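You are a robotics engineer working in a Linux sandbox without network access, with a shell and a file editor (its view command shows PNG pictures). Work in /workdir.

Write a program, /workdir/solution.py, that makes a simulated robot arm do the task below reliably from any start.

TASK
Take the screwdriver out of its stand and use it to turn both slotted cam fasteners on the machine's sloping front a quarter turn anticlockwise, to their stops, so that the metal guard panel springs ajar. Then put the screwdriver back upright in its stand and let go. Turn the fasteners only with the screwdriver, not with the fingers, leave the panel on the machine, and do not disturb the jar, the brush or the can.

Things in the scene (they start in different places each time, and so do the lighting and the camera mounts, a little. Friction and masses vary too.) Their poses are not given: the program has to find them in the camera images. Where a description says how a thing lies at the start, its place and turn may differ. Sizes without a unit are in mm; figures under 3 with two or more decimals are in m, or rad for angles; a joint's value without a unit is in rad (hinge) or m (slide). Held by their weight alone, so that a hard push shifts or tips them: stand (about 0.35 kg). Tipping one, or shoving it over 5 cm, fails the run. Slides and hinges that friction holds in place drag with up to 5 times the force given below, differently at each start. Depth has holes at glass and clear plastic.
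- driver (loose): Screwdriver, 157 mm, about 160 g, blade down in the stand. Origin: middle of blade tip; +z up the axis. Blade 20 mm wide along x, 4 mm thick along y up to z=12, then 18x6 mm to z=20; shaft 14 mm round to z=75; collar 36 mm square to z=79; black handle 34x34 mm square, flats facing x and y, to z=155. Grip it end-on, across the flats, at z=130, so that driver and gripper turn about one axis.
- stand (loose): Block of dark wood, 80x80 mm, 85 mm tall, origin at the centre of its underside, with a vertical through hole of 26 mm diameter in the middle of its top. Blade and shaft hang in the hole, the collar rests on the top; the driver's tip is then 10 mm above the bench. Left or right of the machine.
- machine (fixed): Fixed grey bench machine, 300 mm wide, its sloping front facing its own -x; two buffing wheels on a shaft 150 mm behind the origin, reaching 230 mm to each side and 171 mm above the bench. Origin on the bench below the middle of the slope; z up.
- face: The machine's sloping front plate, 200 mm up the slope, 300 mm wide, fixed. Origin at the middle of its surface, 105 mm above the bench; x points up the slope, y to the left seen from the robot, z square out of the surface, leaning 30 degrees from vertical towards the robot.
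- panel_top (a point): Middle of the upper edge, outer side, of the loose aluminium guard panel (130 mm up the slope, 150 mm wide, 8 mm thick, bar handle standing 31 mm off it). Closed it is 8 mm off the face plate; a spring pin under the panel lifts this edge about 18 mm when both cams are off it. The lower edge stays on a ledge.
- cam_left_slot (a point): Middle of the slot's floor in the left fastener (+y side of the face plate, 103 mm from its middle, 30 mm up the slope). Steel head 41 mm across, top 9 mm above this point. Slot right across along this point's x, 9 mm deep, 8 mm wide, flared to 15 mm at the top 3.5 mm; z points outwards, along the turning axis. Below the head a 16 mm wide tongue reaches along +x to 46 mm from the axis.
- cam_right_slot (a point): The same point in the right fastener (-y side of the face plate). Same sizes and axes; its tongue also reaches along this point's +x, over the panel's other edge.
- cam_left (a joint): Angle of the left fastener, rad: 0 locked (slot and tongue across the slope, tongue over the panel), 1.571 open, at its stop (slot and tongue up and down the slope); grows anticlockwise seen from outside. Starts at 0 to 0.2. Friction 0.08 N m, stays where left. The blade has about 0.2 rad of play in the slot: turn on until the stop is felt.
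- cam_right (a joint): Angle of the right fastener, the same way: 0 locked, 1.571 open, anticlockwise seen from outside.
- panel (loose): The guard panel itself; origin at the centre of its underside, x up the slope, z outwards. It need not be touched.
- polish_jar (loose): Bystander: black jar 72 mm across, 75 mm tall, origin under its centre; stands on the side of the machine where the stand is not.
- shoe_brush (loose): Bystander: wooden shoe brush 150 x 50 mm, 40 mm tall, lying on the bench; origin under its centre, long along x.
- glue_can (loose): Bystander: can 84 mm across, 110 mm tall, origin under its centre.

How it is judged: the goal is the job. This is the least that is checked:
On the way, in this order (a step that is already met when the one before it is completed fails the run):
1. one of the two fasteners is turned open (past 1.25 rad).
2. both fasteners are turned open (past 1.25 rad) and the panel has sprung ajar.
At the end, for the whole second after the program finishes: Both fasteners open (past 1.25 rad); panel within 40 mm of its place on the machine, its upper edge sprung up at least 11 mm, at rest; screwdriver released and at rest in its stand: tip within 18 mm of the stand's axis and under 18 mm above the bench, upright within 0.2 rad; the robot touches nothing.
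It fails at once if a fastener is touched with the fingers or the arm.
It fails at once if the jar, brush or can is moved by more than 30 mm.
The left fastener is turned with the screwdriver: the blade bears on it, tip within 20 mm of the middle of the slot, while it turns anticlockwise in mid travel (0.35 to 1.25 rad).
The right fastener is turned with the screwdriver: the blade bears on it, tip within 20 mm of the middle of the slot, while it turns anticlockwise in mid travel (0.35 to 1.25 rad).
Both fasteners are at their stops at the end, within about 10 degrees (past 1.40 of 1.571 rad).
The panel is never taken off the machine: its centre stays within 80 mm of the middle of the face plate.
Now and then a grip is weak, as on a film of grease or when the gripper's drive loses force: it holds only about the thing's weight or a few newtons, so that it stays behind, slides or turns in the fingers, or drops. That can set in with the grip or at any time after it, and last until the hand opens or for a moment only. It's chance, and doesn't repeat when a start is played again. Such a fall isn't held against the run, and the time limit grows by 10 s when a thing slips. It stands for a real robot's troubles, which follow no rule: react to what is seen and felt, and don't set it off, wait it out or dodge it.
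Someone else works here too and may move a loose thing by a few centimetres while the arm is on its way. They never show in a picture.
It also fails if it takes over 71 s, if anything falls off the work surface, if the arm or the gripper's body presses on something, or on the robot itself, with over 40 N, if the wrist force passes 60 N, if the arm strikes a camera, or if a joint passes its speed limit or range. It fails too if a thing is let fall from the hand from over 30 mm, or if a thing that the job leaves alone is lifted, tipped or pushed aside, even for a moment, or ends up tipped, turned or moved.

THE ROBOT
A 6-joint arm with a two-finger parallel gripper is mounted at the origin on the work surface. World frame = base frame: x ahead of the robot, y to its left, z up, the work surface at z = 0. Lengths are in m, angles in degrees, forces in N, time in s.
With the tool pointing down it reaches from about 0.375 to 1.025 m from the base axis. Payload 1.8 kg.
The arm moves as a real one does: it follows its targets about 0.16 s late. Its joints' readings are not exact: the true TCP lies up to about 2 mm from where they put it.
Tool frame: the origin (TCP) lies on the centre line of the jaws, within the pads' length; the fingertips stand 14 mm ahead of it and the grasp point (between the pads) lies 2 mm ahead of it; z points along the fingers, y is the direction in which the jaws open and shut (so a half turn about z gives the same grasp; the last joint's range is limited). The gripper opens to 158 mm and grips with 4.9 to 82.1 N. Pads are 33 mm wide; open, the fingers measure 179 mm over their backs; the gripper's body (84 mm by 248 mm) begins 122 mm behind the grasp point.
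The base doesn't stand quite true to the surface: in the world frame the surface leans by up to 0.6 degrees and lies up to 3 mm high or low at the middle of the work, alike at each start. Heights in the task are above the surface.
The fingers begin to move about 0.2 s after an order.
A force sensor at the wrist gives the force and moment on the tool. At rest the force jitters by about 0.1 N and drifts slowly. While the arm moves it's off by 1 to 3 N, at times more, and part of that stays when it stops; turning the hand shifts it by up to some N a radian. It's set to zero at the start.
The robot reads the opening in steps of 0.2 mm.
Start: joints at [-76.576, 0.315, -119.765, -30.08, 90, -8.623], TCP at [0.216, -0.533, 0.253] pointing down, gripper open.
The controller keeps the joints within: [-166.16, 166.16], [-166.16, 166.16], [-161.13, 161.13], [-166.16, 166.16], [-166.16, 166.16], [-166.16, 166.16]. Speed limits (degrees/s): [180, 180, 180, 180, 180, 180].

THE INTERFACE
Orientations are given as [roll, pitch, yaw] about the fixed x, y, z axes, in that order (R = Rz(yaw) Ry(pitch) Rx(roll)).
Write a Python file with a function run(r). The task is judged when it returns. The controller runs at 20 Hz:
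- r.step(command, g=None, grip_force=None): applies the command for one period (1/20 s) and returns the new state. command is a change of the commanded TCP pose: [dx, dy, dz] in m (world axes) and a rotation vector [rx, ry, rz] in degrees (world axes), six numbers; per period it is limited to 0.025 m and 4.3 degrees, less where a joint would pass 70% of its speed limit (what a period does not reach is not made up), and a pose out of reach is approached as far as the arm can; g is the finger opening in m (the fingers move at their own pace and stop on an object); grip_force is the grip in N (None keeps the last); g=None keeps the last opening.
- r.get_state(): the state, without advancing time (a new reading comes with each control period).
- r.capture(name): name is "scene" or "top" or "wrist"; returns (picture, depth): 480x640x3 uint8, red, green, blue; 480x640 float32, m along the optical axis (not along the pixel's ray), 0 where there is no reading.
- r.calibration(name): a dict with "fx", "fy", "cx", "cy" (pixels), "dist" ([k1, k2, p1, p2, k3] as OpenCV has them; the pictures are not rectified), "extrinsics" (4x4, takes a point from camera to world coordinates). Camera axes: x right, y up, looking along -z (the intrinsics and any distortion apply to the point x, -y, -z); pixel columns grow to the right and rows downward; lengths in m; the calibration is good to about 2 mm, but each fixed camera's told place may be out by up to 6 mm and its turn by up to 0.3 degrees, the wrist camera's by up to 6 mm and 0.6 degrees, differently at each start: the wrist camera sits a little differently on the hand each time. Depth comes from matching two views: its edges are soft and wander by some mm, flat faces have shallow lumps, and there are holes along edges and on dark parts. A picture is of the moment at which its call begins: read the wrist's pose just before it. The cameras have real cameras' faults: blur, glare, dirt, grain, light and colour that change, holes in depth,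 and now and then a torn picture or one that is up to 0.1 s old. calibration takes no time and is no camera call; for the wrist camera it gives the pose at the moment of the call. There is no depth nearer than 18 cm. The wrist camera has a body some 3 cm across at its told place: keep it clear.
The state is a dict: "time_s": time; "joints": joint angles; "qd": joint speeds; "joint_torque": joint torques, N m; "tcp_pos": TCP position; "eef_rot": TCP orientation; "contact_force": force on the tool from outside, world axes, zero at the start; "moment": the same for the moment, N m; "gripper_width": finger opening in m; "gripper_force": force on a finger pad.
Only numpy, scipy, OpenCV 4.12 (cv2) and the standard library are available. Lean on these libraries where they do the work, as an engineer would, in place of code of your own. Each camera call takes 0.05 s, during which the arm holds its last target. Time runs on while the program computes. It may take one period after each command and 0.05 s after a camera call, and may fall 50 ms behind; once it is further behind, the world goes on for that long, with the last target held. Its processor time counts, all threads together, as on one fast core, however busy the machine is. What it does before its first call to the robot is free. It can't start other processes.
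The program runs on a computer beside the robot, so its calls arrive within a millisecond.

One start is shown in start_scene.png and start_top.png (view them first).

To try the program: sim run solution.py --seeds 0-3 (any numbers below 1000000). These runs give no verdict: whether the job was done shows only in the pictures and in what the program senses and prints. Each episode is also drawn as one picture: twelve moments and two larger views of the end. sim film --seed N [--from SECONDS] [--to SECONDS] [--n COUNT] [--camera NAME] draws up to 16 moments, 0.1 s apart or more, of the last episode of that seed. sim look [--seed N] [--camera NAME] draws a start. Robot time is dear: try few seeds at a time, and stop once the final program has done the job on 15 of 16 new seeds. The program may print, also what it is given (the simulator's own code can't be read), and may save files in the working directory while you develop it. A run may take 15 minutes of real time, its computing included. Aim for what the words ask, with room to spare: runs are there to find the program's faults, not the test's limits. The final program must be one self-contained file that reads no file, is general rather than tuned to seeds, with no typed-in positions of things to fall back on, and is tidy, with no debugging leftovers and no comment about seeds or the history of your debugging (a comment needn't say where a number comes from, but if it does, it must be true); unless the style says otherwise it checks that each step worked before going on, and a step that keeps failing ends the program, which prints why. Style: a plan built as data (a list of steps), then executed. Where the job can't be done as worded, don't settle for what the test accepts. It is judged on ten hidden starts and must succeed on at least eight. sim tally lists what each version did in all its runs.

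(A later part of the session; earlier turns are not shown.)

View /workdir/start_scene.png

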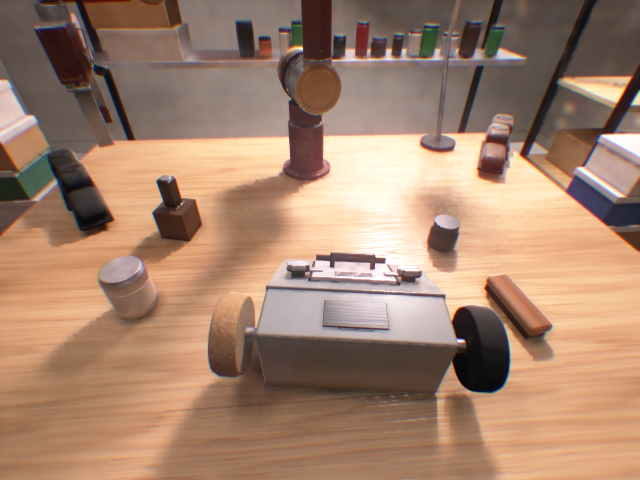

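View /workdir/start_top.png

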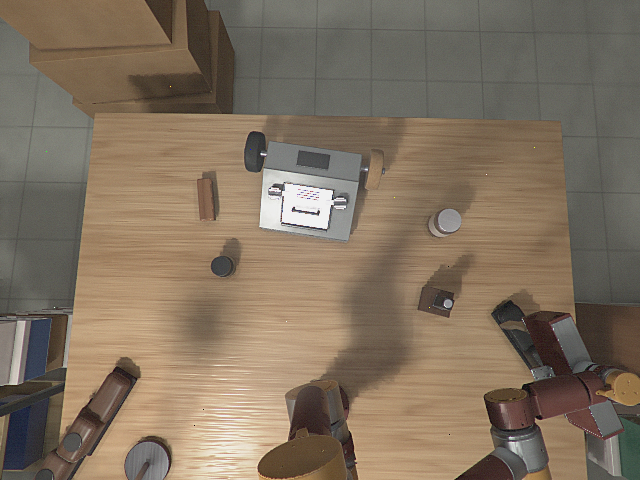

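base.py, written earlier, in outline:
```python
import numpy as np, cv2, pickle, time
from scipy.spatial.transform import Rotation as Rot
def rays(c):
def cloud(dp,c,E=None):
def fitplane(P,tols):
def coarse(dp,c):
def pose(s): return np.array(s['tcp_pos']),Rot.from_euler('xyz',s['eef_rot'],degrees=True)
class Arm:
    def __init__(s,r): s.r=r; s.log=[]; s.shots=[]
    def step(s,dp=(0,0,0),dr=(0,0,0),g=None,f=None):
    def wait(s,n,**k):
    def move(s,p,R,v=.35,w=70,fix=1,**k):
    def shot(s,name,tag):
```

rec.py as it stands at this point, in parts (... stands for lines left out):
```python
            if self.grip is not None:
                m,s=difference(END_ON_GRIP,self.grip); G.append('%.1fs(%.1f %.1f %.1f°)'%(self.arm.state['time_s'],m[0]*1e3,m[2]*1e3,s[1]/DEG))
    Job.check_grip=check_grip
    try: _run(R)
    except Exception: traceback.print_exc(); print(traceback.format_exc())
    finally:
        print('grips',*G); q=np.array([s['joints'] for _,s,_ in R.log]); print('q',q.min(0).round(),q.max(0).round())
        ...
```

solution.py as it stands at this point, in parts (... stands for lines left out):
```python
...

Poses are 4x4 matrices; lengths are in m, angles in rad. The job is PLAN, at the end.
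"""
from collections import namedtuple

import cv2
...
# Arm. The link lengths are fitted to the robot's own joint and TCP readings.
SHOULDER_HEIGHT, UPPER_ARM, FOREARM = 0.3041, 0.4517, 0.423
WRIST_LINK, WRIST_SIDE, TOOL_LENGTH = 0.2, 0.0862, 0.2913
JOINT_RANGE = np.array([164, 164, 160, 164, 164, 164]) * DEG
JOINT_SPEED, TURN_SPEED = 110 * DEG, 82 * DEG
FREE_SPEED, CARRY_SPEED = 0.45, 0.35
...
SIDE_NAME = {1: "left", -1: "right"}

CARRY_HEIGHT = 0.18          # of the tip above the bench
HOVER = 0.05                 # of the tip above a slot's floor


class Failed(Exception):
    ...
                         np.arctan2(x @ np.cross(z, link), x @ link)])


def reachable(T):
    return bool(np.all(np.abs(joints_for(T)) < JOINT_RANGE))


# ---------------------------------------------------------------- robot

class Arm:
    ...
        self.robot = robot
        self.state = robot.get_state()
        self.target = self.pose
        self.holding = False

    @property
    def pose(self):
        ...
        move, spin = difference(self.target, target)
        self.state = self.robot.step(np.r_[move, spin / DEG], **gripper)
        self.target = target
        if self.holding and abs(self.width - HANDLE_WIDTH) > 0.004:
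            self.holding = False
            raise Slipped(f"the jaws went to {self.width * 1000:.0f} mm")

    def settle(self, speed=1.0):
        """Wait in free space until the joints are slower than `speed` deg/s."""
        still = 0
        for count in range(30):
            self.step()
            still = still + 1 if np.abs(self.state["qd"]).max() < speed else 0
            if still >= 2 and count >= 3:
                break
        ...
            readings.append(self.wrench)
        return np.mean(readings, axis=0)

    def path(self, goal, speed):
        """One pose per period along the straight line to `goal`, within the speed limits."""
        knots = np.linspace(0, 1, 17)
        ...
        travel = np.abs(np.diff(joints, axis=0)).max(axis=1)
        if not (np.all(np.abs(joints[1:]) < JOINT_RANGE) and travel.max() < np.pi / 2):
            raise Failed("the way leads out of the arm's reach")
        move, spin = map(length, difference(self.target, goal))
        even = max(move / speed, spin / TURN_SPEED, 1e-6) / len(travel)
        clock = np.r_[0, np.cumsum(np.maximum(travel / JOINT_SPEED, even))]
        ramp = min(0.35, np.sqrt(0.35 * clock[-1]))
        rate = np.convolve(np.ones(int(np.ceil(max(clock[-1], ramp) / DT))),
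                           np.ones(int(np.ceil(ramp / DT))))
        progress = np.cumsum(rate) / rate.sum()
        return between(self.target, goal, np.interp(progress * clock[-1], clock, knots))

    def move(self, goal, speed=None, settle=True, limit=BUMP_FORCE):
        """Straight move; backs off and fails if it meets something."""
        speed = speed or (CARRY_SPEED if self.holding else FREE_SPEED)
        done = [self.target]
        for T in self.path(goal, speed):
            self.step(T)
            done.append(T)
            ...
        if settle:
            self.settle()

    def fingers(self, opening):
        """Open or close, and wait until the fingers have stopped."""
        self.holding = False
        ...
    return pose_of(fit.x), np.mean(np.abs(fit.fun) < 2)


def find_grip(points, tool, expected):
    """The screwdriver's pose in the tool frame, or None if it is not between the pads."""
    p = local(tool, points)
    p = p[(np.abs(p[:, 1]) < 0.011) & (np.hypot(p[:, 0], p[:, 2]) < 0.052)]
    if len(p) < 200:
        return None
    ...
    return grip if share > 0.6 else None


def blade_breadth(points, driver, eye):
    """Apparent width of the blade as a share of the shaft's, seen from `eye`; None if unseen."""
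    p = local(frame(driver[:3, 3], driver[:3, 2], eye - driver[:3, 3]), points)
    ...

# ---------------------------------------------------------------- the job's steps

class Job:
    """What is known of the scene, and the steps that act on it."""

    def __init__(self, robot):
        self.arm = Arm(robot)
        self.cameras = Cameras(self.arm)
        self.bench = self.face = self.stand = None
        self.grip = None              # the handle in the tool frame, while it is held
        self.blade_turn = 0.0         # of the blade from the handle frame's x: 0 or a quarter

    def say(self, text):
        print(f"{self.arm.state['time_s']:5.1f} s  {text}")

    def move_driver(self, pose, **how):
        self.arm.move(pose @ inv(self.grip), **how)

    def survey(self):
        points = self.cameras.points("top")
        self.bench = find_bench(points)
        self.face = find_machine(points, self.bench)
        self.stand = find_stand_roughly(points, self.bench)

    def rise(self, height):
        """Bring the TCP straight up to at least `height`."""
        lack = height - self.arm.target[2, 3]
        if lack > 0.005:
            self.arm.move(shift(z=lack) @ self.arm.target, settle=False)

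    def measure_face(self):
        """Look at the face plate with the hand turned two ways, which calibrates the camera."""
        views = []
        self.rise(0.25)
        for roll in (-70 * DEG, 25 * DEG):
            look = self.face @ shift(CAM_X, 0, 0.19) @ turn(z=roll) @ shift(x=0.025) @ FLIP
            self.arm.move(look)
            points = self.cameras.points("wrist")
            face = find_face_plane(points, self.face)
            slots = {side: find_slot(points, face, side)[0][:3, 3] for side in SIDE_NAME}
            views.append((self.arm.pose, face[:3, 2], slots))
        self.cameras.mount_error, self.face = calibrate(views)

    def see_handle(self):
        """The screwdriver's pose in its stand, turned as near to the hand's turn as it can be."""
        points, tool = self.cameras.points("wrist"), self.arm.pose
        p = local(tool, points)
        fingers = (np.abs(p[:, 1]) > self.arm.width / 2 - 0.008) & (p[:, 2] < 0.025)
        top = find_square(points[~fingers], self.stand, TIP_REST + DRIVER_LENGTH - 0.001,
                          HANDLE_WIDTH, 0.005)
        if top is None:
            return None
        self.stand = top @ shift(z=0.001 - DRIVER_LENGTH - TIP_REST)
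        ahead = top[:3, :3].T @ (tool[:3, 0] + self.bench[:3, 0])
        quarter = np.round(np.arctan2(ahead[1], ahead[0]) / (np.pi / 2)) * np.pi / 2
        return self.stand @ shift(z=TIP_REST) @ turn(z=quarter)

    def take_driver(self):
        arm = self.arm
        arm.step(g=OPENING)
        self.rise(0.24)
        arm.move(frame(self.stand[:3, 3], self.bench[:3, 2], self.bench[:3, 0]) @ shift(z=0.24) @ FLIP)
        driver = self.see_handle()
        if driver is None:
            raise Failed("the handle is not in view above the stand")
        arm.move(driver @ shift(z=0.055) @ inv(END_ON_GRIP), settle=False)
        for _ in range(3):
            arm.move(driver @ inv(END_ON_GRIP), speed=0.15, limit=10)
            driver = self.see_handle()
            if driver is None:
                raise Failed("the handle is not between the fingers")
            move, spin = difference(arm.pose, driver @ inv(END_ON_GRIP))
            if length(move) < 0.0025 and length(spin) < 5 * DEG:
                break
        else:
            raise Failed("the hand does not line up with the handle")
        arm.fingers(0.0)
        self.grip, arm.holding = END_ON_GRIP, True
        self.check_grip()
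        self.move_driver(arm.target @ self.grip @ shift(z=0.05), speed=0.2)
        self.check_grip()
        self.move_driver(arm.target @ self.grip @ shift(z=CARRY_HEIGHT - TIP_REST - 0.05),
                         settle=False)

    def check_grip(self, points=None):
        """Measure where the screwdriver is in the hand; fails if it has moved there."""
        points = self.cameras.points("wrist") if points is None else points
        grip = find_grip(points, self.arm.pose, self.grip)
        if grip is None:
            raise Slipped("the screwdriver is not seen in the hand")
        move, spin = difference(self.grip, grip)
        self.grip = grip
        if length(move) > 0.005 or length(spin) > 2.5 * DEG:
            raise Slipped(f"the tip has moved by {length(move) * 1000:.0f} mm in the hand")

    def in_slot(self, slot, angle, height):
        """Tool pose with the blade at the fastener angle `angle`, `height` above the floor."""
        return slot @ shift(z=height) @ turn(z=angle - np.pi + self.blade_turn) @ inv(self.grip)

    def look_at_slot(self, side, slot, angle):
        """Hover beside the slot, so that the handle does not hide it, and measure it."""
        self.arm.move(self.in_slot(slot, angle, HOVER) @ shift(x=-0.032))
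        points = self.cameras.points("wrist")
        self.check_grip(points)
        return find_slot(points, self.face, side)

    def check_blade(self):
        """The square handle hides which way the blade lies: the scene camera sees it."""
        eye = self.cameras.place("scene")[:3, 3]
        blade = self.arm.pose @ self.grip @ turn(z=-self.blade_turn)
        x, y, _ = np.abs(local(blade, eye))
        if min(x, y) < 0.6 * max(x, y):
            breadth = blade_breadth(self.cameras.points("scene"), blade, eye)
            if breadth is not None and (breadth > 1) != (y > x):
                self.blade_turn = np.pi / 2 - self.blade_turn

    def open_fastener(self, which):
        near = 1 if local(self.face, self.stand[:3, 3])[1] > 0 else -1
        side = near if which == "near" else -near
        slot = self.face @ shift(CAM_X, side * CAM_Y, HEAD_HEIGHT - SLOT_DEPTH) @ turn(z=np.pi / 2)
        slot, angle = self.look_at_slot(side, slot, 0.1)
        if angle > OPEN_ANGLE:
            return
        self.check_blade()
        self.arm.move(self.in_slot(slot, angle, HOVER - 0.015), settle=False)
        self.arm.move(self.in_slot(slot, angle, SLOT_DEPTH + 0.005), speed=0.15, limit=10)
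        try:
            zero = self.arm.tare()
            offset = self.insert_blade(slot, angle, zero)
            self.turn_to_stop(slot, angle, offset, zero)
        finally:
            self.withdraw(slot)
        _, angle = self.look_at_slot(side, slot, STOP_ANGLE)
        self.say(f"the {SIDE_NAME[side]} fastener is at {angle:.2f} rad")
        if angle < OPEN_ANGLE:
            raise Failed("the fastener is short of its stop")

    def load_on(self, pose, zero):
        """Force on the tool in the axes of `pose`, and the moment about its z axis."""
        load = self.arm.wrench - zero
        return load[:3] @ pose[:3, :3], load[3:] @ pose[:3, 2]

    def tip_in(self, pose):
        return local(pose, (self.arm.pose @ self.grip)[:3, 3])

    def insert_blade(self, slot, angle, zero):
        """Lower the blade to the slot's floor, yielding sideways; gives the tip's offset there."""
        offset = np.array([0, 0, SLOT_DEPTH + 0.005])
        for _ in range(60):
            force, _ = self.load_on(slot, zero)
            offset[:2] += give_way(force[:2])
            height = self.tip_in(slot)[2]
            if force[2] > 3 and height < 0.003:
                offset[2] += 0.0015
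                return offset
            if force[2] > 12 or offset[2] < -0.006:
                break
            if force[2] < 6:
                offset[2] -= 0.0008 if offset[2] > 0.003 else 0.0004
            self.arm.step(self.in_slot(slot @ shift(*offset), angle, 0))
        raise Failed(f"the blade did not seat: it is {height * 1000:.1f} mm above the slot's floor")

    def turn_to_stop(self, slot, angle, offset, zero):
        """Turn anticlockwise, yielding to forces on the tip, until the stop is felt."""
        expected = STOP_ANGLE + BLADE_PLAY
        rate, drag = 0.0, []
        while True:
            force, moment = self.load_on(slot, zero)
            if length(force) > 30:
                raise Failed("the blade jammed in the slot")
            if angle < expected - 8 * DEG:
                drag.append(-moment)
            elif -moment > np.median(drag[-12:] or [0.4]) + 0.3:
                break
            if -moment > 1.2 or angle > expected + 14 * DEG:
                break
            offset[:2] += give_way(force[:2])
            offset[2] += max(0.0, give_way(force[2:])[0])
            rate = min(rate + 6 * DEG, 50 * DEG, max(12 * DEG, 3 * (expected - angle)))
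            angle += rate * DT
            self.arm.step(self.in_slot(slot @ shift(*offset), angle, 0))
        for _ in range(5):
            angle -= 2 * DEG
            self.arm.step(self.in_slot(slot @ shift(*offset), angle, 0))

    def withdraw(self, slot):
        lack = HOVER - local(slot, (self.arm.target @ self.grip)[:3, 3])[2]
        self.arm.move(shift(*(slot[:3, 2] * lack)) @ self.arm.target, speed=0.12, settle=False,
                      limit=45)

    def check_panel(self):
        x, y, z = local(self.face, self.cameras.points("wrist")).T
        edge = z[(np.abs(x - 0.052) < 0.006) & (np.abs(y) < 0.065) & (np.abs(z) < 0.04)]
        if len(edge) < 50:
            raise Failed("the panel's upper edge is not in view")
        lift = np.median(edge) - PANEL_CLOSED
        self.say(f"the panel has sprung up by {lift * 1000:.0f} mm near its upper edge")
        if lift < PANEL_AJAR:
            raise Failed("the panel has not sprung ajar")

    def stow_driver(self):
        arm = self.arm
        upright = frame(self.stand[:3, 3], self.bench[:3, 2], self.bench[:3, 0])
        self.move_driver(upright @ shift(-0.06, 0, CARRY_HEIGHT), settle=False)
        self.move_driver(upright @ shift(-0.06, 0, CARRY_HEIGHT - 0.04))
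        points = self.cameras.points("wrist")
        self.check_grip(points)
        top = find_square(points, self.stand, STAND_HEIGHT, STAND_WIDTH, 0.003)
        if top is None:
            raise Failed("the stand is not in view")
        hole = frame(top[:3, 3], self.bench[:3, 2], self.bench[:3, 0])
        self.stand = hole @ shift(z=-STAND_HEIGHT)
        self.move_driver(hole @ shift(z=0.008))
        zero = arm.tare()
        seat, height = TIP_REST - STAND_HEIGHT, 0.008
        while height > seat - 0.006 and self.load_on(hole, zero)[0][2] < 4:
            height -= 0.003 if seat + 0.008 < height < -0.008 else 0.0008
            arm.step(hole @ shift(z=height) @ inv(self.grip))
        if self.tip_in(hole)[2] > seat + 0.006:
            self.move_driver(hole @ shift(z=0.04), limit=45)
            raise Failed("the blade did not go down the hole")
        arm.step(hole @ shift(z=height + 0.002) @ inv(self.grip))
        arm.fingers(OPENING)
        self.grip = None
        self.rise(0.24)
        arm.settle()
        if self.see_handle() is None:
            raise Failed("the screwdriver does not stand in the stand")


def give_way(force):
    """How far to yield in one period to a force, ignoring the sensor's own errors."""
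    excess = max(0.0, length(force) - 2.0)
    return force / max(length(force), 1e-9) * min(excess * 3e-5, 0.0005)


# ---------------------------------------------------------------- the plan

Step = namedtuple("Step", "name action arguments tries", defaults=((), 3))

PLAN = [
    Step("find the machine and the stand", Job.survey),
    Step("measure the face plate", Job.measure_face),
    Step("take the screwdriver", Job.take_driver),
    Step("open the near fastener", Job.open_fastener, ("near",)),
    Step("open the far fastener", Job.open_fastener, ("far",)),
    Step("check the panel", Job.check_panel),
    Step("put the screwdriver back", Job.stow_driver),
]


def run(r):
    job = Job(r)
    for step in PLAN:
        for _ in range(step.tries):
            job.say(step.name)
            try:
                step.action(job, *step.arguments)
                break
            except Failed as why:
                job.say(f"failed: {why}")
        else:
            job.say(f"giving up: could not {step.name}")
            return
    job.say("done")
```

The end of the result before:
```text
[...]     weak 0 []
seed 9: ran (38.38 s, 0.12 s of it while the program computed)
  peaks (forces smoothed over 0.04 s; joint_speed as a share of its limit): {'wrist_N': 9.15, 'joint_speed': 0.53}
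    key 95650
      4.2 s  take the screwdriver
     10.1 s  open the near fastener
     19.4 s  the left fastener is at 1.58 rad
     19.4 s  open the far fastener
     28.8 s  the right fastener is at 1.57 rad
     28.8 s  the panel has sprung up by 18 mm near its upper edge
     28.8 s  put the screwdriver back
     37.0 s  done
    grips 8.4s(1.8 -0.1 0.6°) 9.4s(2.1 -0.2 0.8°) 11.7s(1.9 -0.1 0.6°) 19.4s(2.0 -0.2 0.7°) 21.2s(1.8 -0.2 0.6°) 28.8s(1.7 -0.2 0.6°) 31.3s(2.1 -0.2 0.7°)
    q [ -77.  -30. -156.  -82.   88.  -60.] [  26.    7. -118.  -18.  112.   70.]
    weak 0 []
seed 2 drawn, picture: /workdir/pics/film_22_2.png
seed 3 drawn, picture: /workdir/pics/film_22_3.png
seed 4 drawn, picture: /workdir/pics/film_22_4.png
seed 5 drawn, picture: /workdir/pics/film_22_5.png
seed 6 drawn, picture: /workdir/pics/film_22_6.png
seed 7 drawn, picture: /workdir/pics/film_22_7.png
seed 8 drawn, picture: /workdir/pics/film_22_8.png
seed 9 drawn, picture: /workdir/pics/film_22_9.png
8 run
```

```bash
cd /workdir; cat > t5.py <<'E'
import pickle,glob,time,numpy as np,cv2
from solution import *
import base
np.set_printoptions(precision=3,suppress=True,linewidth=200)
def pts(s): return base.cloud(s[3],s[4])[s[3]>0].astype(float)
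rows=[]
for f in sorted(glob.glob('data/r_*')):
    S,L,N=pickle.load(open(f,'rb'))
    P=pts(S[0]);b=find_bench(P);F=find_machine(P,b)
    P=pts(S[1]);f2=find_face_plane(P,F); o=[]
    for side in(1,-1):
        try: T,a=find_slot(P,f2,side);o.append(local(F,T[:3,3])-[CAM_X,side*CAM_Y,.016])
        except Failed as e:o.append('X')
    q3=[s['joints'][2] for _,s,_ in L];i=np.argmin(q3)
    print(f,F[:3,3],round(np.arctan2(F[1,0],F[0,0])/DEG),*o,round(q3[i]),round(L[i][1]['time_s'],1))
    if '02496' in f or '90939' in f:
        s=S[1];H=local(f2,base.cloud(s[3],s[4]))[...,2];z=cv2.applyColorMap(np.clip(H/.035*255,0,255).astype(np.uint8),cv2.COLORMAP_TURBO);z[s[3]==0]=0
        rows.append(np.hstack([s[2][...,::-1],z]))
cv2.imwrite('pics/a.png',np.vstack(rows))
E
python3 t5.py
```

View /workdir/pics/a.png

```text
data/r_02496.pkl [0.57  0.052 0.101] -9 X [ 0.012  0.    -0.005] -156 20.5
data/r_06312.pkl [ 0.584 -0.028  0.109] -12 [-0.006  0.001 -0.004] [-0.     0.    -0.007] -154 19.8
data/r_11139.pkl [0.561 0.071 0.106] 5 [0.003 0.004 0.001] [ 0.009  0.005 -0.002] -153 20.3
data/r_36646.pkl [ 0.517 -0.016  0.108] 2 [ 0.004  0.003 -0.   ] [ 0.004  0.004 -0.001] -159 19.6
data/r_59067.pkl [0.605 0.005 0.106] -7 [ 0.006  0.001 -0.003] [ 0.009  0.001 -0.005] -151 19.8
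data/r_62705.pkl [0.581 0.043 0.105] -4 [ 0.005 -0.002  0.003] [ 0.007 -0.002 -0.   ] -153 29.3
data/r_65945.pkl [ 0.592 -0.047  0.106] -11 [-0.     0.004  0.   ] [-0.001  0.004  0.001] -153 28.8
data/r_90939.pkl [0.558 0.009 0.104] -5 X [ 0.006 -0.005 -0.003] -155 20.7
data/r_91790.pkl [0.585 0.102 0.102] 9 [ 0.012 -0.005  0.   ] [ 0.016 -0.005 -0.001] -150 20.7
data/r_95650.pkl [ 0.568 -0.073  0.102] 6 [-0.001 -0.004  0.005] [-0.    -0.004  0.006] -156 19.5
```

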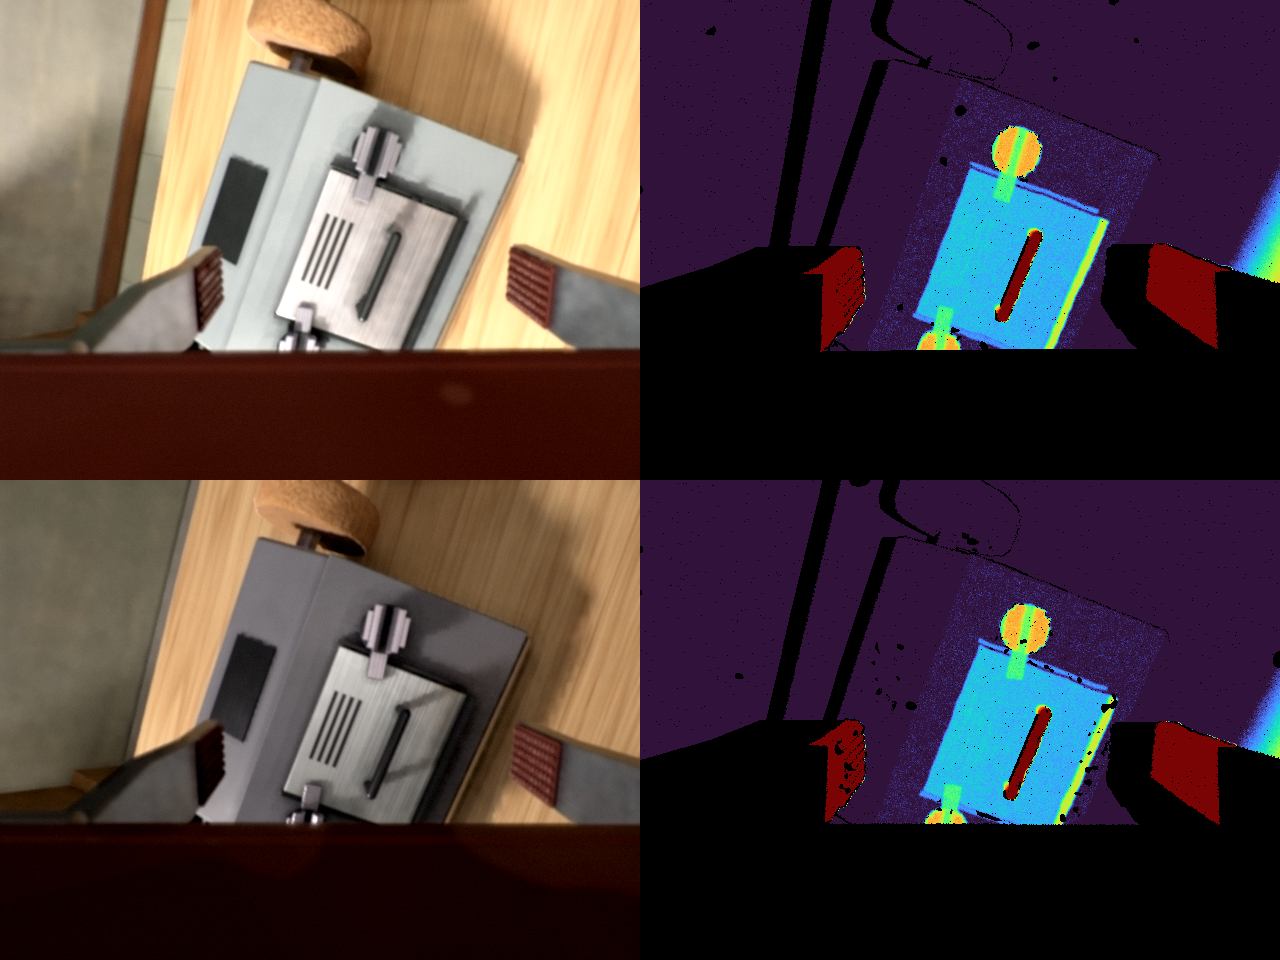

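```bash
cd /workdir; cp solution.py v1_solution.txt; python3 - <<'E'
s=open('solution.py').read()
def rep(a,b):
    global s
    assert s.count(a)==1,(s.count(a),a)
    s=s.replace(a,b)
def cut(a,b,new):
    global s
    i=s.index(a);j=s.index(b,i) if b else len(s)
    s=s[:i]+new+s[j:]
rep("from collections import namedtuple","from collections import Counter, namedtuple\nfrom itertools import product")
rep("JOINT_RANGE = np.array([164, 164, 160, 164, 164, 164]) * DEG","JOINT_RANGE = np.array([163, 163, 159.5, 163, 163, 163]) * DEG")
rep("""HOVER = 0.05                 # of the tip above a slot's floor
""","""SWING_HEIGHT = 0.34          # of the TCP, for turning the hand over
HOVER = 0.05                 # of the tip above a slot's floor

# Where the screwdriver is.
IN_STAND, FIRM, IN_DOUBT, AWRY, LOST = "in stand", "held firmly", "in doubt", "held awry", "lost"
""")
cut("def reachable(T):","# ---------------------------------------------------------------- robot",'''def pose_for(q):
    """Tool pose for joint angles."""
    upper, fore, link = (np.array([np.sin(a), 0, np.cos(a)])
                         for a in np.cumsum([q[1], -q[2], q[3]]))
    z = np.array([link[2] * np.sin(q[4]), -np.cos(q[4]), -link[0] * np.sin(q[4])])
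    tcp = (UPPER_ARM * upper + FOREARM * fore + WRIST_LINK * link + TOOL_LENGTH * z
           + [0, WRIST_SIDE, SHOULDER_HEIGHT])
    return turn(z=q[0]) @ frame(tcp, z, link * np.cos(q[5]) + np.cross(z, link) * np.sin(q[5]))


def between_joints(A, B, fractions):
    a, b = joints_for(A), joints_for(B)
    return np.array([pose_for(a + (b - a) * f) for f in fractions])


def reachable(T, margin=0.0):
    return bool(np.all(np.abs(joints_for(T)) < JOINT_RANGE - margin))


def at_height(T, height):
    return shift(z=height - T[2, 3]) @ T


def hand_is_clear(tool, obstacles, fingers=False):
    """Whether the arm is at ease at this pose, with no obstacle point in or near the hand."""
    q = joints_for(tool)
    if not (reachable(tool, 5 * DEG) and q[1] < 60 * DEG and abs(q[3]) < 115 * DEG
            and 30 * DEG < q[4] < 150 * DEG):
        return False
    boxes = [((0, 0, -0.165), (0.057, 0.139, 0.06)),          # gripper body
             ((0.066, -0.024, -0.214), (0.035, 0.035, 0.035)),   # wrist camera
             ((0, 0, -0.29), (0.08, 0.08, 0.09)),             # wrist
             ((0, 0, -0.08), (0.025, 0.065, 0.045))]          # roots of the fingers
    if fingers:
        boxes.append(((0, 0, -0.02), (0.018, 0.044, 0.0355)))
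    p = local(tool, obstacles)
    return all(np.all(np.abs(p - middle) < half, axis=1).sum() < 3 for middle, half in boxes)


''')
rep("""        self.holding = False

    @property
    def pose""","""        self.holding = False          # something is between the fingers
        self.firm = False             # and the grip has not weakened

    @property
    def pose""")
cut("        if self.holding and abs(self.width","    def settle",'''        if self.holding and self.width < HANDLE_WIDTH / 2:
            self.holding = self.firm = False
            raise Slipped("the fingers have closed on nothing")
        if self.firm and (abs(self.width - HANDLE_WIDTH) > 0.003
                          or self.state["gripper_force"] < GRIP_FORCE / 2):
            self.firm = False
            raise Slipped("the grip has weakened")

''')
rep('''    def settle(self, speed=1.0):
        """Wait in free space until the joints are slower than `speed` deg/s."""''','''    def settle(self):
        """Wait in free space until the arm is still."""''')
rep('.max() < speed else','.max() < 1.0 else')
cut("    def path(self","        move, spin = map(",'''    def path(self, goal, speed, curve):
        """One pose per period to `goal`, arched upwards if the elbow needs the room."""
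        def poses(fractions):
            way = curve(self.target, goal, fractions)
            way[:, 2, 3] += arch * np.sin(np.pi * fractions)
            return way

        knots = np.linspace(0, 1, 17)
        for arch in (0.0, 0.02, 0.05, 0.09) if reachable(goal) else ():
            joints = np.array([joints_for(T) for T in poses(knots)])
            travel = np.abs(np.diff(joints, axis=0)).max(axis=1)
            if np.all(np.abs(joints[1:]) < JOINT_RANGE) and travel.max() < np.pi / 2:
                break
        else:
            raise Failed("the way leads out of the arm's reach")
''')
rep('''        move, spin = map(length, difference(self.target, goal))
        even = max(move / speed, spin / TURN_SPEED, 1e-6) / len(travel)
        clock = np.r_[0, np.cumsum(np.maximum(travel / JOINT_SPEED, even))]
''','''        way = poses(knots)
        moves, spins = np.linalg.norm(list(map(difference, way, way[1:])), axis=2).T
        times = np.max([moves / speed, spins / TURN_SPEED, travel / JOINT_SPEED], axis=0)
        clock = np.r_[0, np.cumsum(times + 1e-6)]
''')
rep("return between(self.target, goal, np.interp(progress * clock[-1], clock, knots))","return poses(np.interp(progress * clock[-1], clock, knots))")
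rep('''limit=BUMP_FORCE):
        """Straight move; backs off and fails if it meets something."""''','''limit=BUMP_FORCE, curve=between):
        """Go to `goal`; backs off and fails if the hand meets something."""''')
rep("self.path(goal, speed):","self.path(goal, speed, curve):")
rep('''    def fingers(self, opening):''','''    def rise(self, height):
        """Bring the TCP straight up to at least `height`."""
        if self.target[2, 3] < height - 0.005:
            self.move(at_height(self.target, height), settle=False)

    def swing(self, goal):
        """Go to above `goal`, high enough to turn the hand any way."""
        self.rise(SWING_HEIGHT)
        self.move(at_height(goal, SWING_HEIGHT), settle=False, curve=between_joints)

    def fingers(self, opening):''')
rep('''        self.holding = False
        self.step(g=''','''        self.holding = self.firm = False
        self.step(g=''')
rep('''    p = p[(np.abs(p[:, 1]) < 0.011) & (np.hypot(p[:, 0], p[:, 2]) < 0.052)]''','''    reach = 0.052 if is_end_on(expected) else 0.11
    p = p[(np.abs(p[:, 1]) < 0.011) & (np.hypot(p[:, 0], p[:, 2]) < reach)]''')
rep('''def find_grip(''','''def is_end_on(grip):
    return -grip[2, 2] > np.cos(25 * DEG)


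def find_grip(''')
rep('''def blade_breadth(''','''class HeightMap:
    """The bench as it was at the start, widened a little, to tell what has come since."""
    CELL, SIZE = 0.005, 480

    def __init__(self, points):
        points = points[points[:, 2] < 0.22]
        self.height = np.zeros((self.SIZE, self.SIZE), np.float32)
        np.maximum.at(self.height, self.cells(points), points[:, 2].astype(np.float32))
        self.height = cv2.dilate(self.height, np.ones((5, 5), np.uint8))

    def cells(self, points):
        index = (points[:, :2] / self.CELL + self.SIZE / 2).astype(int)
        return tuple(np.clip(index, 0, self.SIZE - 1).T)

    def new(self, points):
        points = points[(points[:, 2] > 0.01) & (points[:, 2] < 0.22)]
        return points[points[:, 2] > self.height[self.cells(points)] + 0.008]


def fit_fallen_driver(blob, points):
    """Pose of a lying screwdriver fitted to `blob`, and how well all `points` bear it out."""
    middle = np.median(blob, axis=0)
    axis = np.linalg.eigh(np.cov(blob.T))[1][:, 2]
    points = thin(points[np.abs(points - middle).max(axis=1) < 0.14], 12000)
    sample, fits = thin(blob, 400), []
    for sign, roll in product((1, -1), (-25 * DEG, 0, 25 * DEG)):
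        handle = frame(middle, sign * axis, np.array([0, 0, 1.0])) @ turn(z=roll) @ shift(x=-0.015)

        def pose_of(v):
            return handle @ shift(*(v[:3] / 1000)) @ turn(*(v[3:] * DEG)) @ shift(z=-0.11)

        pose, share = fit_driver(sample, pose_of, np.zeros(6))
        distance = driver_distance(local(pose, points))
        fits.append((np.sum(np.abs(distance) < 0.002) - 3 * np.sum(distance < -0.004), pose, share))
    return max(fits, key=lambda fit: fit[0])[1:]


def side_grips(driver):
    """(grip, tool pose) pairs that take a lying screwdriver by its handle from above."""
    for tilt, sign, quarter in product((50 * DEG, 70 * DEG, 90 * DEG), (1, -1), range(4)):
        raised = 0.014 * np.sin(tilt) + 0.0165 * np.cos(tilt) + 0.006 - HANDLE_WIDTH / 2
        for along in (0.125, 0.140, 0.110):
            grip = turn(y=sign * tilt) @ shift(-sign * raised, 0, along) @ FLIP
            tool = driver @ turn(z=quarter * np.pi / 2) @ inv(grip)
            if tool[2, 2] < -0.6:
                yield grip, tool


def blade_breadth(''')
cut("class Job:",None,'''class Job:
    """What is known of the scene, and the steps that act on it."""

    def __init__(self, robot):
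        self.arm = Arm(robot)
        self.cameras = Cameras(self.arm)
        self.bench = self.face = self.stand = self.height_map = self.obstacles = None
        self.driver = IN_STAND
        self.grip = None              # the handle in the tool frame, while it is held
        self.slips = 0                # since it was last gripped
        self.blade_turn = 0.0         # of the blade from the handle frame's x: 0 or a quarter
        self.blade_seen = False

    def say(self, text):
        print(f"{self.arm.state['time_s']:5.1f} s  {text}")

    def upright(self, pose):
        return frame(pose[:3, 3], self.bench[:3, 2], self.bench[:3, 0])

    def move_driver(self, pose, **how):
        self.arm.move(pose @ inv(self.grip), **how)

    def tip_in(self, pose):
        return local(pose, (self.arm.pose @ self.grip)[:3, 3])

    def load_on(self, pose, zero):
        """Force on the tool in the axes of `pose`, and the moment about its z axis."""
        load = self.arm.wrench - zero
        return load[:3] @ pose[:3, :3], load[3:] @ pose[:3, 2]

    # Finding things

    def survey(self):
        points = self.cameras.points("top")
        self.bench = find_bench(points)
        self.face = find_machine(points, self.bench)
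        self.stand = find_stand_roughly(points, self.bench)
        self.height_map = HeightMap(points)
        things = points[(points[:, 2] > -0.02) & (points[:, 2] < 0.2)]
        eye = self.cameras.place("scene")[:3, 3] + list(product((-0.12, -0.06, 0, 0.06), repeat=3))
        self.obstacles = np.vstack([thin(things, 12000), np.repeat(eye, 3, axis=0)])

    def measure_face(self):
        """Look at the face plate with the hand turned two ways, which calibrates the camera."""
        views = []
        self.arm.rise(0.24)
        for roll, aside in ((-70 * DEG, 0.04), (25 * DEG, 0.0)):
            self.arm.move(self.face @ shift(CAM_X, aside, 0.21) @ turn(z=roll) @ FLIP)
            points = self.cameras.points("wrist")
            face = find_face_plane(points, self.face)
            slots = {side: find_slot(points, face, side)[0][:3, 3] for side in SIDE_NAME}
            views.append((self.arm.pose, face[:3, 2], slots))
        self.cameras.mount_error, self.face = calibrate(views)

    def see_handle(self):
        """The screwdriver's pose in its stand, with the flats that suit the hand; None if absent."""
        for _ in range(2):
            points, tool = self.cameras.points("wrist"), self.arm.pose
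            p = local(tool, points)
            fingers = (np.abs(p[:, 1]) > self.arm.width / 2 - 0.01) & (p[:, 2] < 0.03)
            top = find_square(points[~fingers], self.stand, TIP_REST + DRIVER_LENGTH - 0.001,
                              HANDLE_WIDTH, 0.005)
            if top is not None:
                driver = top @ shift(z=0.001 - DRIVER_LENGTH)
                self.stand = driver @ shift(z=-TIP_REST)
                x, y, _ = (tool[:3, 0] + self.bench[:3, 0]) @ top[:3, :3]
                return driver @ turn(z=np.round(np.arctan2(y, x) / (np.pi / 2)) * np.pi / 2)
        return None

    def see_stand(self, points):
        top = find_square(points, self.stand, STAND_HEIGHT, STAND_WIDTH, 0.003)
        if top is None:
            raise Failed("the stand is not in view")
        self.stand = top @ shift(z=-STAND_HEIGHT)

    def look_from_above(self, pose, height):
        """Point the open hand straight down over `pose`."""
        goal = self.upright(pose) @ shift(z=height) @ FLIP
        while length(goal[:2, 3]) < 0.42:
            goal[:2, 3] *= 1.02
        self.arm.step(g=OPENING)
        if self.arm.target[2, 2] > -np.cos(35 * DEG) or self.arm.target[0, 0] < 0:
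            self.arm.swing(goal)
        self.arm.rise(0.24)
        self.arm.move(goal)

    # Taking the screwdriver

    def take_driver(self):
        arm = self.arm
        self.look_from_above(self.stand, 0.24)
        driver = self.see_handle()
        if driver is None:
            self.driver = LOST
            raise Failed("the handle is not in view above the stand")
        arm.move(driver @ shift(z=0.055) @ inv(END_ON_GRIP), settle=False)
        for _ in range(3):
            arm.move(driver @ inv(END_ON_GRIP), speed=0.15, limit=10)
            driver = self.see_handle()
            if driver is None:
                raise Failed("the handle is not between the fingers")
            move, spin = difference(arm.pose, driver @ inv(END_ON_GRIP))
            if length(move) < 0.003 and length(spin) < 6 * DEG:
                break
        else:
            raise Failed("the hand does not line up with the handle")
        arm.fingers(0.0)
        self.driver, self.grip, self.slips, self.blade_seen = FIRM, END_ON_GRIP, 0, False
        arm.holding = arm.firm = True
        self.check_grip()
        self.move_driver(arm.target @ self.grip @ shift(z=0.025), speed=0.15)
        self.check_grip()
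        self.lift_tip()

    def lift_tip(self):
        self.arm.rise(self.arm.target[2, 3] + CARRY_HEIGHT - self.tip_in(self.bench)[2])

    def measure_grip(self, points=None):
        """Find the screwdriver in the hand; gives how far its tip has moved there."""
        for _ in range(3):
            points = self.cameras.points("wrist") if points is None else points
            grip = find_grip(points, self.arm.pose, self.grip)
            if grip is not None:
                moved, self.grip = length(grip[:3, 3] - self.grip[:3, 3]), grip
                return moved
            points = None
        raise Slipped("the screwdriver is not seen in the hand")

    def check_grip(self, points=None):
        moved = self.measure_grip(points)
        if moved > 0.005:
            raise Slipped(f"the tip has moved by {moved * 1000:.0f} mm in the hand")

    # Turning a fastener

    def in_slot(self, slot, angle, height=0.0):
        """Tool pose with the blade at the fastener angle `angle`, `height` above the floor."""
        return slot @ shift(z=height) @ turn(z=angle - np.pi + self.blade_turn) @ inv(self.grip)

    def look_at_slot(self, side, slot, angle):
        """Hover beside the slot, so that the handle does not hide it, and measure it."""
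        for height, aside in ((HOVER, 0.032), (HOVER + 0.04, 0.025), (HOVER + 0.08, 0.018)):
            look = self.in_slot(slot, angle, height) @ shift(x=-aside)
            if reachable(look, 2.5 * DEG):
                break
        self.arm.move(look)
        points = self.cameras.points("wrist")
        self.check_grip(points)
        return find_slot(points, self.face, side)

    def check_blade(self, eye):
        """The square handle hides which way the blade lies; it should be broadside to `eye`."""
        for _ in range(3):
            breadth = blade_breadth(self.cameras.points("scene"), self.arm.pose @ self.grip, eye)
            if breadth is not None and abs(breadth - 1) > 0.15:
                if breadth < 1:
                    self.blade_turn = np.pi / 2 - self.blade_turn
                self.blade_seen = True
                return

    def open_fastener(self, which):
        near = 1 if local(self.face, self.stand[:3, 3])[1] > 0 else -1
        side = near if which == "near" else -near
        slot = self.face @ shift(CAM_X, side * CAM_Y, HEAD_HEIGHT - SLOT_DEPTH) @ turn(z=np.pi / 2)
        eye = self.cameras.place("scene")[:3, 3]
        x, y, _ = local(slot, eye)
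        if self.tip_in(self.face)[2] < HEAD_HEIGHT + 0.02 or abs(self.tip_in(self.face)[1]) > 0.16:
            self.lift_tip()
        slot, angle = self.look_at_slot(side, slot, 0.1 if self.blade_seen else np.arctan2(x, -y))
        if angle > OPEN_ANGLE:
            return
        if not self.blade_seen:
            self.check_blade(eye)
        self.arm.move(self.in_slot(slot, angle, HOVER - 0.015), settle=False)
        try:
            self.arm.move(self.in_slot(slot, angle, SLOT_DEPTH + 0.005), speed=0.15, limit=10)
            zero = self.arm.tare()
            offset = self.insert_blade(slot, angle, zero)
            self.turn_to_stop(slot, angle, offset, zero)
        finally:
            self.withdraw(slot)
        _, angle = self.look_at_slot(side, slot, STOP_ANGLE)
        self.say(f"the {SIDE_NAME[side]} fastener is at {angle:.2f} rad")
        if angle < OPEN_ANGLE:
            raise Failed("the fastener is short of its stop")

    def insert_blade(self, slot, angle, zero):
        """Lower the blade to the slot's floor, yielding sideways; gives the tip's offset there."""
        offset = np.array([0, 0, SLOT_DEPTH + 0.005])
        for _ in range(60):
            force, _ = self.load_on(slot, zero)
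            offset[:2] += give_way(force[:2])
            height = self.tip_in(slot)[2]
            if force[2] > 3 and height < 0.003:
                return offset + [0, 0, 0.0015]
            if force[2] > 12 or offset[2] < -0.005:
                break
            if force[2] < 6:
                offset[2] -= 0.0008 if offset[2] > 0.003 else 0.0004
            self.arm.step(self.in_slot(slot @ shift(*offset), angle))
        if height < 0:
            raise Slipped("the screwdriver gives way under a light push")
        if not self.blade_seen:
            self.blade_turn = np.pi / 2 - self.blade_turn
        self.blade_seen = False
        raise Failed(f"the blade stopped {height * 1000:.0f} mm above the slot's floor")

    def turn_to_stop(self, slot, angle, offset, zero):
        """Turn anticlockwise, yielding to forces on the tip, until the stop is felt."""
        expected = STOP_ANGLE + BLADE_PLAY
        rate, drag = 0.0, []
        try:
            while angle < expected + 16 * DEG:
                force, moment = self.load_on(slot, zero)
                if length(force) > 30:
                    raise Failed("the blade jammed in the slot")
                if angle < expected - 8 * DEG:
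                    drag.append(-moment)
                elif -moment > np.median(drag[-12:] or [0.4]) + 0.3:
                    break
                if -moment > 1.2:
                    break
                offset[:2] += give_way(force[:2])
                offset[2] += max(0.0, give_way(force[2:])[0])
                rate = min(rate + 6 * DEG, 50 * DEG, max(14 * DEG, 3 * (expected - angle)))
                angle += rate * DT
                self.arm.step(self.in_slot(slot @ shift(*offset), angle))
        finally:
            for _ in range(5):
                angle -= 2 * DEG
                self.arm.step(self.in_slot(slot @ shift(*offset), angle))

    def withdraw(self, slot):
        lack = HOVER - local(slot, (self.arm.target @ self.grip)[:3, 3])[2]
        self.arm.move(shift(*(slot[:3, 2] * lack)) @ self.arm.target, speed=0.12, settle=False,
                      limit=45)

    def check_panel(self):
        def upper_edge():
            x, y, z = local(self.face, self.cameras.points("wrist")).T
            return z[(np.abs(x - 0.052) < 0.006) & (np.abs(y) < 0.065) & (np.abs(z) < 0.04)]

        edge = upper_edge()
        if len(edge) < 50:
            self.arm.rise(0.3)
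            self.arm.move(self.face @ shift(0.01, 0, 0.26) @ FLIP)
            edge = upper_edge()
        if len(edge) < 50:
            raise Failed("the panel's upper edge is not in view")
        lift = np.median(edge) - PANEL_CLOSED
        self.say(f"the panel has sprung up by {lift * 1000:.0f} mm near its upper edge")
        if lift < PANEL_AJAR:
            raise Failed("the panel has not sprung ajar")

    # Putting the screwdriver back

    def hole(self, yaw=0.0):
        return self.upright(self.stand) @ shift(z=STAND_HEIGHT) @ turn(z=yaw)

    def stow_driver(self):
        tip = self.tip_in(self.hole())
        if length(tip[:2]) < 0.012 and tip[2] < -0.005:
            hole = frame(self.hole()[:3, 3], self.bench[:3, 2], (self.arm.pose @ self.grip)[:3, 0])
            seated = self.seat(hole, tip[2])
        elif is_end_on(self.grip):
            self.lift_tip()
            beside = self.hole() @ shift(x=-0.06)
            self.move_driver(beside @ shift(z=CARRY_HEIGHT - STAND_HEIGHT), settle=False)
            self.move_driver(beside @ shift(z=0.055))
            points = self.cameras.points("wrist")
            self.check_grip(points)
            self.see_stand(points)
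            seated = self.enter(self.hole())
        else:
            hole = self.hole_for(self.grip, self.arm.target)
            if hole is None:
                raise Failed("the stand cannot be reached with this grip")
            self.arm.swing(hole @ inv(self.grip))
            self.move_driver(hole @ shift(z=0.05))
            self.measure_grip()
            nudges = ((0, 0), (1, 0), (-1, 0), (0, 1), (0, -1))
            seated = any(self.enter(hole @ shift(0.004 * x, 0.004 * y)) for x, y in nudges)
        if not seated:
            raise Failed("the blade did not go down the hole")
        self.arm.fingers(OPENING if is_end_on(self.grip) else 0.07)
        self.driver, self.grip = IN_STAND, None
        self.arm.rise(0.24)

    def enter(self, hole):
        self.move_driver(hole @ shift(z=0.025))
        return self.seat(hole, 0.025)

    def seat(self, hole, height):
        """Lower the tip from `height` until the collar rests; backs out if it is stopped early."""
        zero, aside = self.arm.tare(), np.zeros(2)
        rest, checked = TIP_REST - STAND_HEIGHT, height < 0
        while height > rest - 0.006:
            force, _ = self.load_on(hole, zero)
            if force[2] > 4:
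                break
            if height > 0:
                aside -= 0.1 * self.tip_in(hole)[:2]
            aside += give_way(force[:2])
            if height < -0.01 and not checked:
                checked = True
                if self.measure_grip() > 0.005:
                    break
            slow = abs(height) < 0.007 or height < rest + 0.007
            height -= 0.0008 if slow else 0.0025
            self.arm.step(hole @ shift(*aside, height) @ inv(self.grip))
        if self.tip_in(hole)[2] < rest + 0.006:
            self.arm.step(hole @ shift(*aside, height + 0.002) @ inv(self.grip))
            return True
        self.move_driver(hole @ shift(*aside, 0.025), speed=0.15, settle=False, limit=45)
        return False

    def check_stowed(self):
        self.look_from_above(self.stand, 0.24)
        if self.see_handle() is None:
            self.driver = LOST
            raise Failed("the screwdriver does not stand in the stand")

    # After a slip

    def assess_grip(self):
        """Carry on after one small slip if the grip is sound again; otherwise grip anew."""
        arm = self.arm
        arm.firm = False
        arm.settle()
        if not arm.holding:
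            self.driver = LOST
            return
        self.driver, self.slips, self.blade_seen = AWRY, self.slips + 1, False
        self.measure_grip()
        move, spin = difference(END_ON_GRIP, self.grip)
        if (self.slips == 1 and length(move) < 0.012 and length(spin) < 3 * DEG
                and self.tip_in(self.hole())[2] > 0
                and abs(arm.width - HANDLE_WIDTH) < 0.0015
                and arm.state["gripper_force"] > 0.8 * GRIP_FORCE and self.measure_grip() < 0.002):
            self.driver, arm.firm = FIRM, True

    def hole_for(self, grip, start):
        """The hole, turned to where a hand with this grip has room and least far to swing."""
        here, options = joints_for(at_height(start, SWING_HEIGHT)), []
        for yaw in np.arange(0, 2 * np.pi, 15 * DEG):
            hole = self.hole(yaw)
            above = at_height(hole @ inv(grip), SWING_HEIGHT)
            if reachable(above):
                options.append((np.abs(joints_for(above) - here).max(), yaw))
        others = self.obstacles[np.abs(local(self.stand, self.obstacles)[:, :2]).max(axis=1) > 0.05]
        for _, yaw in sorted(options):
            hole = self.hole(yaw)
            seated = hole @ shift(z=TIP_REST - STAND_HEIGHT) @ inv(grip)
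            if hand_is_clear(seated, others) and self.can_swing(start, seated):
                return hole
        return None

    def can_swing(self, start, goal):
        ends = [at_height(T, SWING_HEIGHT) for T in (start, goal)]
        return all(map(reachable, ends)) and all(
            hand_is_clear(T, self.obstacles) and T[2, 3] > SWING_HEIGHT - 0.04
            for T in between_joints(*ends, np.linspace(0.2, 1, 5)))

    def new_things(self, points):
        """Groups of points of about a screwdriver's size that were not there at the start."""
        points = self.height_map.new(points)
        points = points[np.abs(local(self.stand, points)[:, :2]).max(axis=1) > 0.046]
        return [blob for blob in blobs(points, 0.004, opening=2)
                if len(blob) > 60 and 0.05 < rectangle(blob)[1][1] < 0.19]

    def fetch_driver(self):
        """Find the screwdriver after it has left the hand, and pick it up if it has fallen."""
        arm = self.arm
        self.look_from_above(self.stand, 0.3)
        if self.see_handle() is not None:
            self.driver = IN_STAND
            return
        points = self.cameras.points("wrist")
        self.see_stand(points)
        found = self.new_things(np.vstack([thin(points, 60000), self.cameras.points("top")]))
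        if not found:
            raise Failed("the fallen screwdriver is not in view")
        rough = min(found, key=lambda blob: abs(rectangle(blob)[1][0] - HANDLE_WIDTH)).mean(axis=0)
        self.look_from_above(shift(rough[0] - 0.02, rough[1]), max(0.2, rough[2] + 0.13))
        points = self.cameras.points("wrist")
        points = points[local(arm.pose, points)[:, 2] > 0.03]
        found = self.new_things(points)
        if not found:
            raise Failed("the fallen screwdriver is not in view from close by")
        blob = min(found, key=lambda blob: length(blob.mean(axis=0) - rough))
        driver, share = fit_fallen_driver(blob, points)
        if share < 0.7:
            raise Failed("what lies there does not look like the screwdriver")
        around = thin(points[np.abs(points - rough).max(axis=1) < 0.15], 15000)
        around = around[driver_distance(local(driver, around)) > 0.007]
        for grip, tool in side_grips(driver):
            before = tool @ shift(z=-0.07)
            if (hand_is_clear(tool, around, fingers=True) and hand_is_clear(tool, self.obstacles)
                    and self.can_swing(arm.target, before)
                    and self.hole_for(grip, tool) is not None):
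                break
        else:
            raise Failed("the fallen screwdriver lies where it cannot be gripped safely")
        arm.step(g=0.06)
        arm.swing(before)
        arm.move(before)
        arm.move(tool, speed=0.08, limit=10)
        arm.fingers(0.0)
        self.driver, self.grip, arm.holding = AWRY, grip, True
        self.slips += 1
        arm.move(shift(z=0.03) @ arm.target, speed=0.1, settle=False)


def give_way(force):
    """How far to yield in one period to a force, ignoring the sensor's own errors."""
    excess = max(0.0, length(force) - 2.0)
    return force / max(length(force), 1e-9) * min(excess * 3e-5, 0.0005)


# ---------------------------------------------------------------- the plan

# `needs` lists where the screwdriver must be for the step to begin.
Step = namedtuple("Step", "name action arguments needs", defaults=((), (IN_STAND,)))

TAKE = Step("take the screwdriver", Job.take_driver)
STOW = Step("put the screwdriver back", Job.stow_driver)

PLAN = [
    Step("find the machine and the stand", Job.survey),
    Step("measure the face plate", Job.measure_face),
    Step("open the near fastener", Job.open_fastener, ("near",), (FIRM,)),
    Step("open the far fastener", Job.open_fastener, ("far",), (FIRM,)),
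    Step("check the panel", Job.check_panel, (), (FIRM, IN_STAND)),
    Step("check that the screwdriver stands in its stand", Job.check_stowed),
]

# What to do, by where the screwdriver is, until it is where the next step needs it.
HANDLING = {
    IN_STAND: TAKE,
    FIRM: STOW,
    AWRY: STOW,
    IN_DOUBT: Step("check the grip", Job.assess_grip),
    LOST: Step("find and fetch the screwdriver", Job.fetch_driver),
}

TRIES = 4


def run(r):
    job, failures = Job(r), Counter()
    remaining = list(PLAN)
    while remaining:
        step = remaining[0] if job.driver in remaining[0].needs else HANDLING[job.driver]
        job.say(step.name)
        try:
            step.action(job, *step.arguments)
        except Failed as why:
            job.say(f"that did not work: {why}")
            failures[step.name] += 1
            if failures[step.name] == TRIES:
                job.say(f"giving up, unable to {step.name}: {why}")
                return
            if isinstance(why, Slipped) and not (job.driver == AWRY and job.arm.holding):
                job.driver = IN_DOUBT
        else:
            if step is remaining[0]:
                remaining.pop(0)
    job.say("done")
''')
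open('solution.py','w').write(s)
r=open('rec.py').read().replace('check_grip','measure_grip')
r=r.replace("    try: _run(R)","    inject(R)\n    try: _run(R)")
open('rec.py','w').write("\ndef inject(R): pass\n"+r)
E
cat > t6.py <<'E'
from solution import *
import itertools
rng=np.random.default_rng(0)
q=np.array([.3,.2,-2,-.5,1.2,.7]);print(joints_for(pose_for(q))-q)
class A(Arm):
    def __init__(s):s.holding=True
a=A(); bad=0;n=0;worst={}
for x,y,yaw,bt in itertools.product((.48,.5,.52,.62),(-.11,0,.11),(-15,0,15),(0,np.pi/2)):
    F=shift(x,y,.105)@turn(z=yaw*DEG)@turn(y=-SLOPE)
    for near in (1,-1):
        a.target=shift(.216,-.533,.253)@turn(z=-68*DEG)@FLIP; seq=[F@shift(CAM_X,s,.21)@turn(z=r*DEG)@FLIP for r,s in((-70,.04),(25,0))]
        st=shift(.43,near*.32,0);seq+=[st@shift(z=.24)@FLIP,st@shift(z=.31)@turn(z=.6)@FLIP]
        for side in(near,-near):
            slot=F@shift(CAM_X,side*CAM_Y,.016)@turn(z=np.pi/2); ins=lambda an,h:slot@shift(z=h)@turn(z=an-np.pi+bt)@inv(END_ON_GRIP)
            def lk(an):
                for h,s in ((HOVER, 0.032), (HOVER + 0.04, 0.025), (HOVER + 0.08, 0.018)):
                    T=ins(an,h)@shift(x=-s)
                    if reachable(T,2.5*DEG):break
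                return T
            seq+=[lk(.1),ins(.1,.035),ins(.1,0),ins(2.0,0),ins(1.8,.05),lk(1.57)]
        seq+=[st@shift(-.06,0,.31)@FLIP]
        for i,T in enumerate(seq):
            try: a.path(T,.35,between)
            except Failed: print('fail',x,y,yaw,bt,near,i,(joints_for(T)/DEG).round());break
            a.target=T; worst[x]=min(worst.get(x,0),joints_for(T)[2]/DEG)
print(worst)
E
python3 t6.py | tail -40
```

```text
fail 0.48 0.11 0 0 -1 5 [ -17.  -38. -160.  -61.   99.   69.]
fail 0.48 0.11 0 1.5707963267948966 1 11 [ -17.  -38. -160.  -61.   99.  -21.]
fail 0.48 0.11 0 1.5707963267948966 -1 5 [ -17.  -38. -160.  -61.   99.  -21.]
fail 0.48 0.11 15 0 1 6 [  15.  -17. -160.  -82.   90.   84.]
fail 0.48 0.11 15 0 -1 12 [  15.  -17. -160.  -82.   90.   84.]
fail 0.48 0.11 15 1.5707963267948966 1 6 [  15.  -17. -160.  -82.   90.   -6.]
fail 0.48 0.11 15 1.5707963267948966 -1 12 [  15.  -17. -160.  -82.   90.   -6.]
fail 0.5 -0.11 0 0 1 6 [ -18.  -20. -160.  -79.   99.   69.]
fail 0.5 -0.11 0 0 -1 12 [ -18.  -20. -160.  -79.   99.   69.]
fail 0.5 -0.11 0 1.5707963267948966 1 6 [ -18.  -20. -160.  -79.   99.  -21.]
fail 0.5 -0.11 0 1.5707963267948966 -1 12 [ -18.  -20. -160.  -79.   99.  -21.]
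fail 0.5 -0.11 15 0 1 6 [ -29.  -31. -160.  -62.  110.   44.]
fail 0.5 -0.11 15 0 -1 12 [ -29.  -31. -160.  -62.  110.   44.]
fail 0.5 -0.11 15 1.5707963267948966 1 6 [ -29.  -31. -160.  -62.  110.  -46.]
fail 0.5 -0.11 15 1.5707963267948966 -1 7 [ -49.  -10. -144.  -59.  117. -175.]
fail 0.5 0 -15 0 1 11 [ -28.  -36. -160.  -63.   96.   73.]
fail 0.5 0 -15 0 -1 5 [ -28.  -36. -160.  -63.   96.   73.]
fail 0.5 0 -15 1.5707963267948966 1 11 [ -28.  -36. -160.  -63.   96.  -17.]
fail 0.5 0 -15 1.5707963267948966 -1 5 [ -28.  -36. -160.  -63.   96.  -17.]
fail 0.5 0 15 0 1 5 [  -9.  -38. -160.  -60.  102.   63.]
fail 0.5 0 15 0 -1 11 [  -9.  -38. -160.  -60.  102.   63.]
fail 0.5 0 15 1.5707963267948966 1 5 [  -9.  -38. -160.  -60.  102.  -27.]
fail 0.5 0 15 1.5707963267948966 -1 11 [  -9.  -38. -160.  -60.  102.  -27.]
fail 0.5 0.11 -15 0 1 11 [  -5.  -34. -160.  -65.   85.   93.]
fail 0.5 0.11 -15 0 -1 5 [  -5.  -34. -160.  -65.   85.   93.]
fail 0.5 0.11 -15 1.5707963267948966 1 11 [  -5.  -34. -160.  -65.   85.    3.]
fail 0.5 0.11 -15 1.5707963267948966 -1 5 [  -5.  -34. -160.  -65.   85.    3.]
fail 0.5 0.11 0 0 1 12 [ -15.  -19. -160.  -80.   97.   71.]
fail 0.5 0.11 0 0 -1 6 [ -15.  -19. -160.  -80.   97.   71.]
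fail 0.5 0.11 0 1.5707963267948966 1 12 [ -15.  -19. -160.  -80.   97.  -19.]
fail 0.5 0.11 0 1.5707963267948966 -1 6 [ -15.  -19. -160.  -80.   97.  -19.]
fail 0.52 -0.11 15 1.5707963267948966 1 13 [ -47.   -7. -143.  -61.  116. -173.]
fail 0.52 -0.11 15 1.5707963267948966 -1 7 [ -47.   -7. -143.  -61.  116. -173.]
fail 0.52 0 -15 0 1 12 [ -25.  -18. -160.  -82.   95.   75.]
fail 0.52 0 -15 0 -1 6 [ -25.  -18. -160.  -82.   95.   75.]
fail 0.52 0 -15 1.5707963267948966 1 12 [ -25.  -18. -160.  -82.   95.  -15.]
fail 0.52 0 -15 1.5707963267948966 -1 6 [ -25.  -18. -160.  -82.   95.  -15.]
fail 0.62 -0.11 15 1.5707963267948966 1 13 [ -39.    7. -132.  -67.  114. -164.]
fail 0.62 -0.11 15 1.5707963267948966 -1 7 [ -39.    7. -132.  -67.  114. -164.]
{0.48: np.float64(-159.17442373706413), 0.5: np.float64(-158.68112186096607), 0.52: np.float64(-159.42433198505591), 0.62: np.float64(-152.095594484488)}
```

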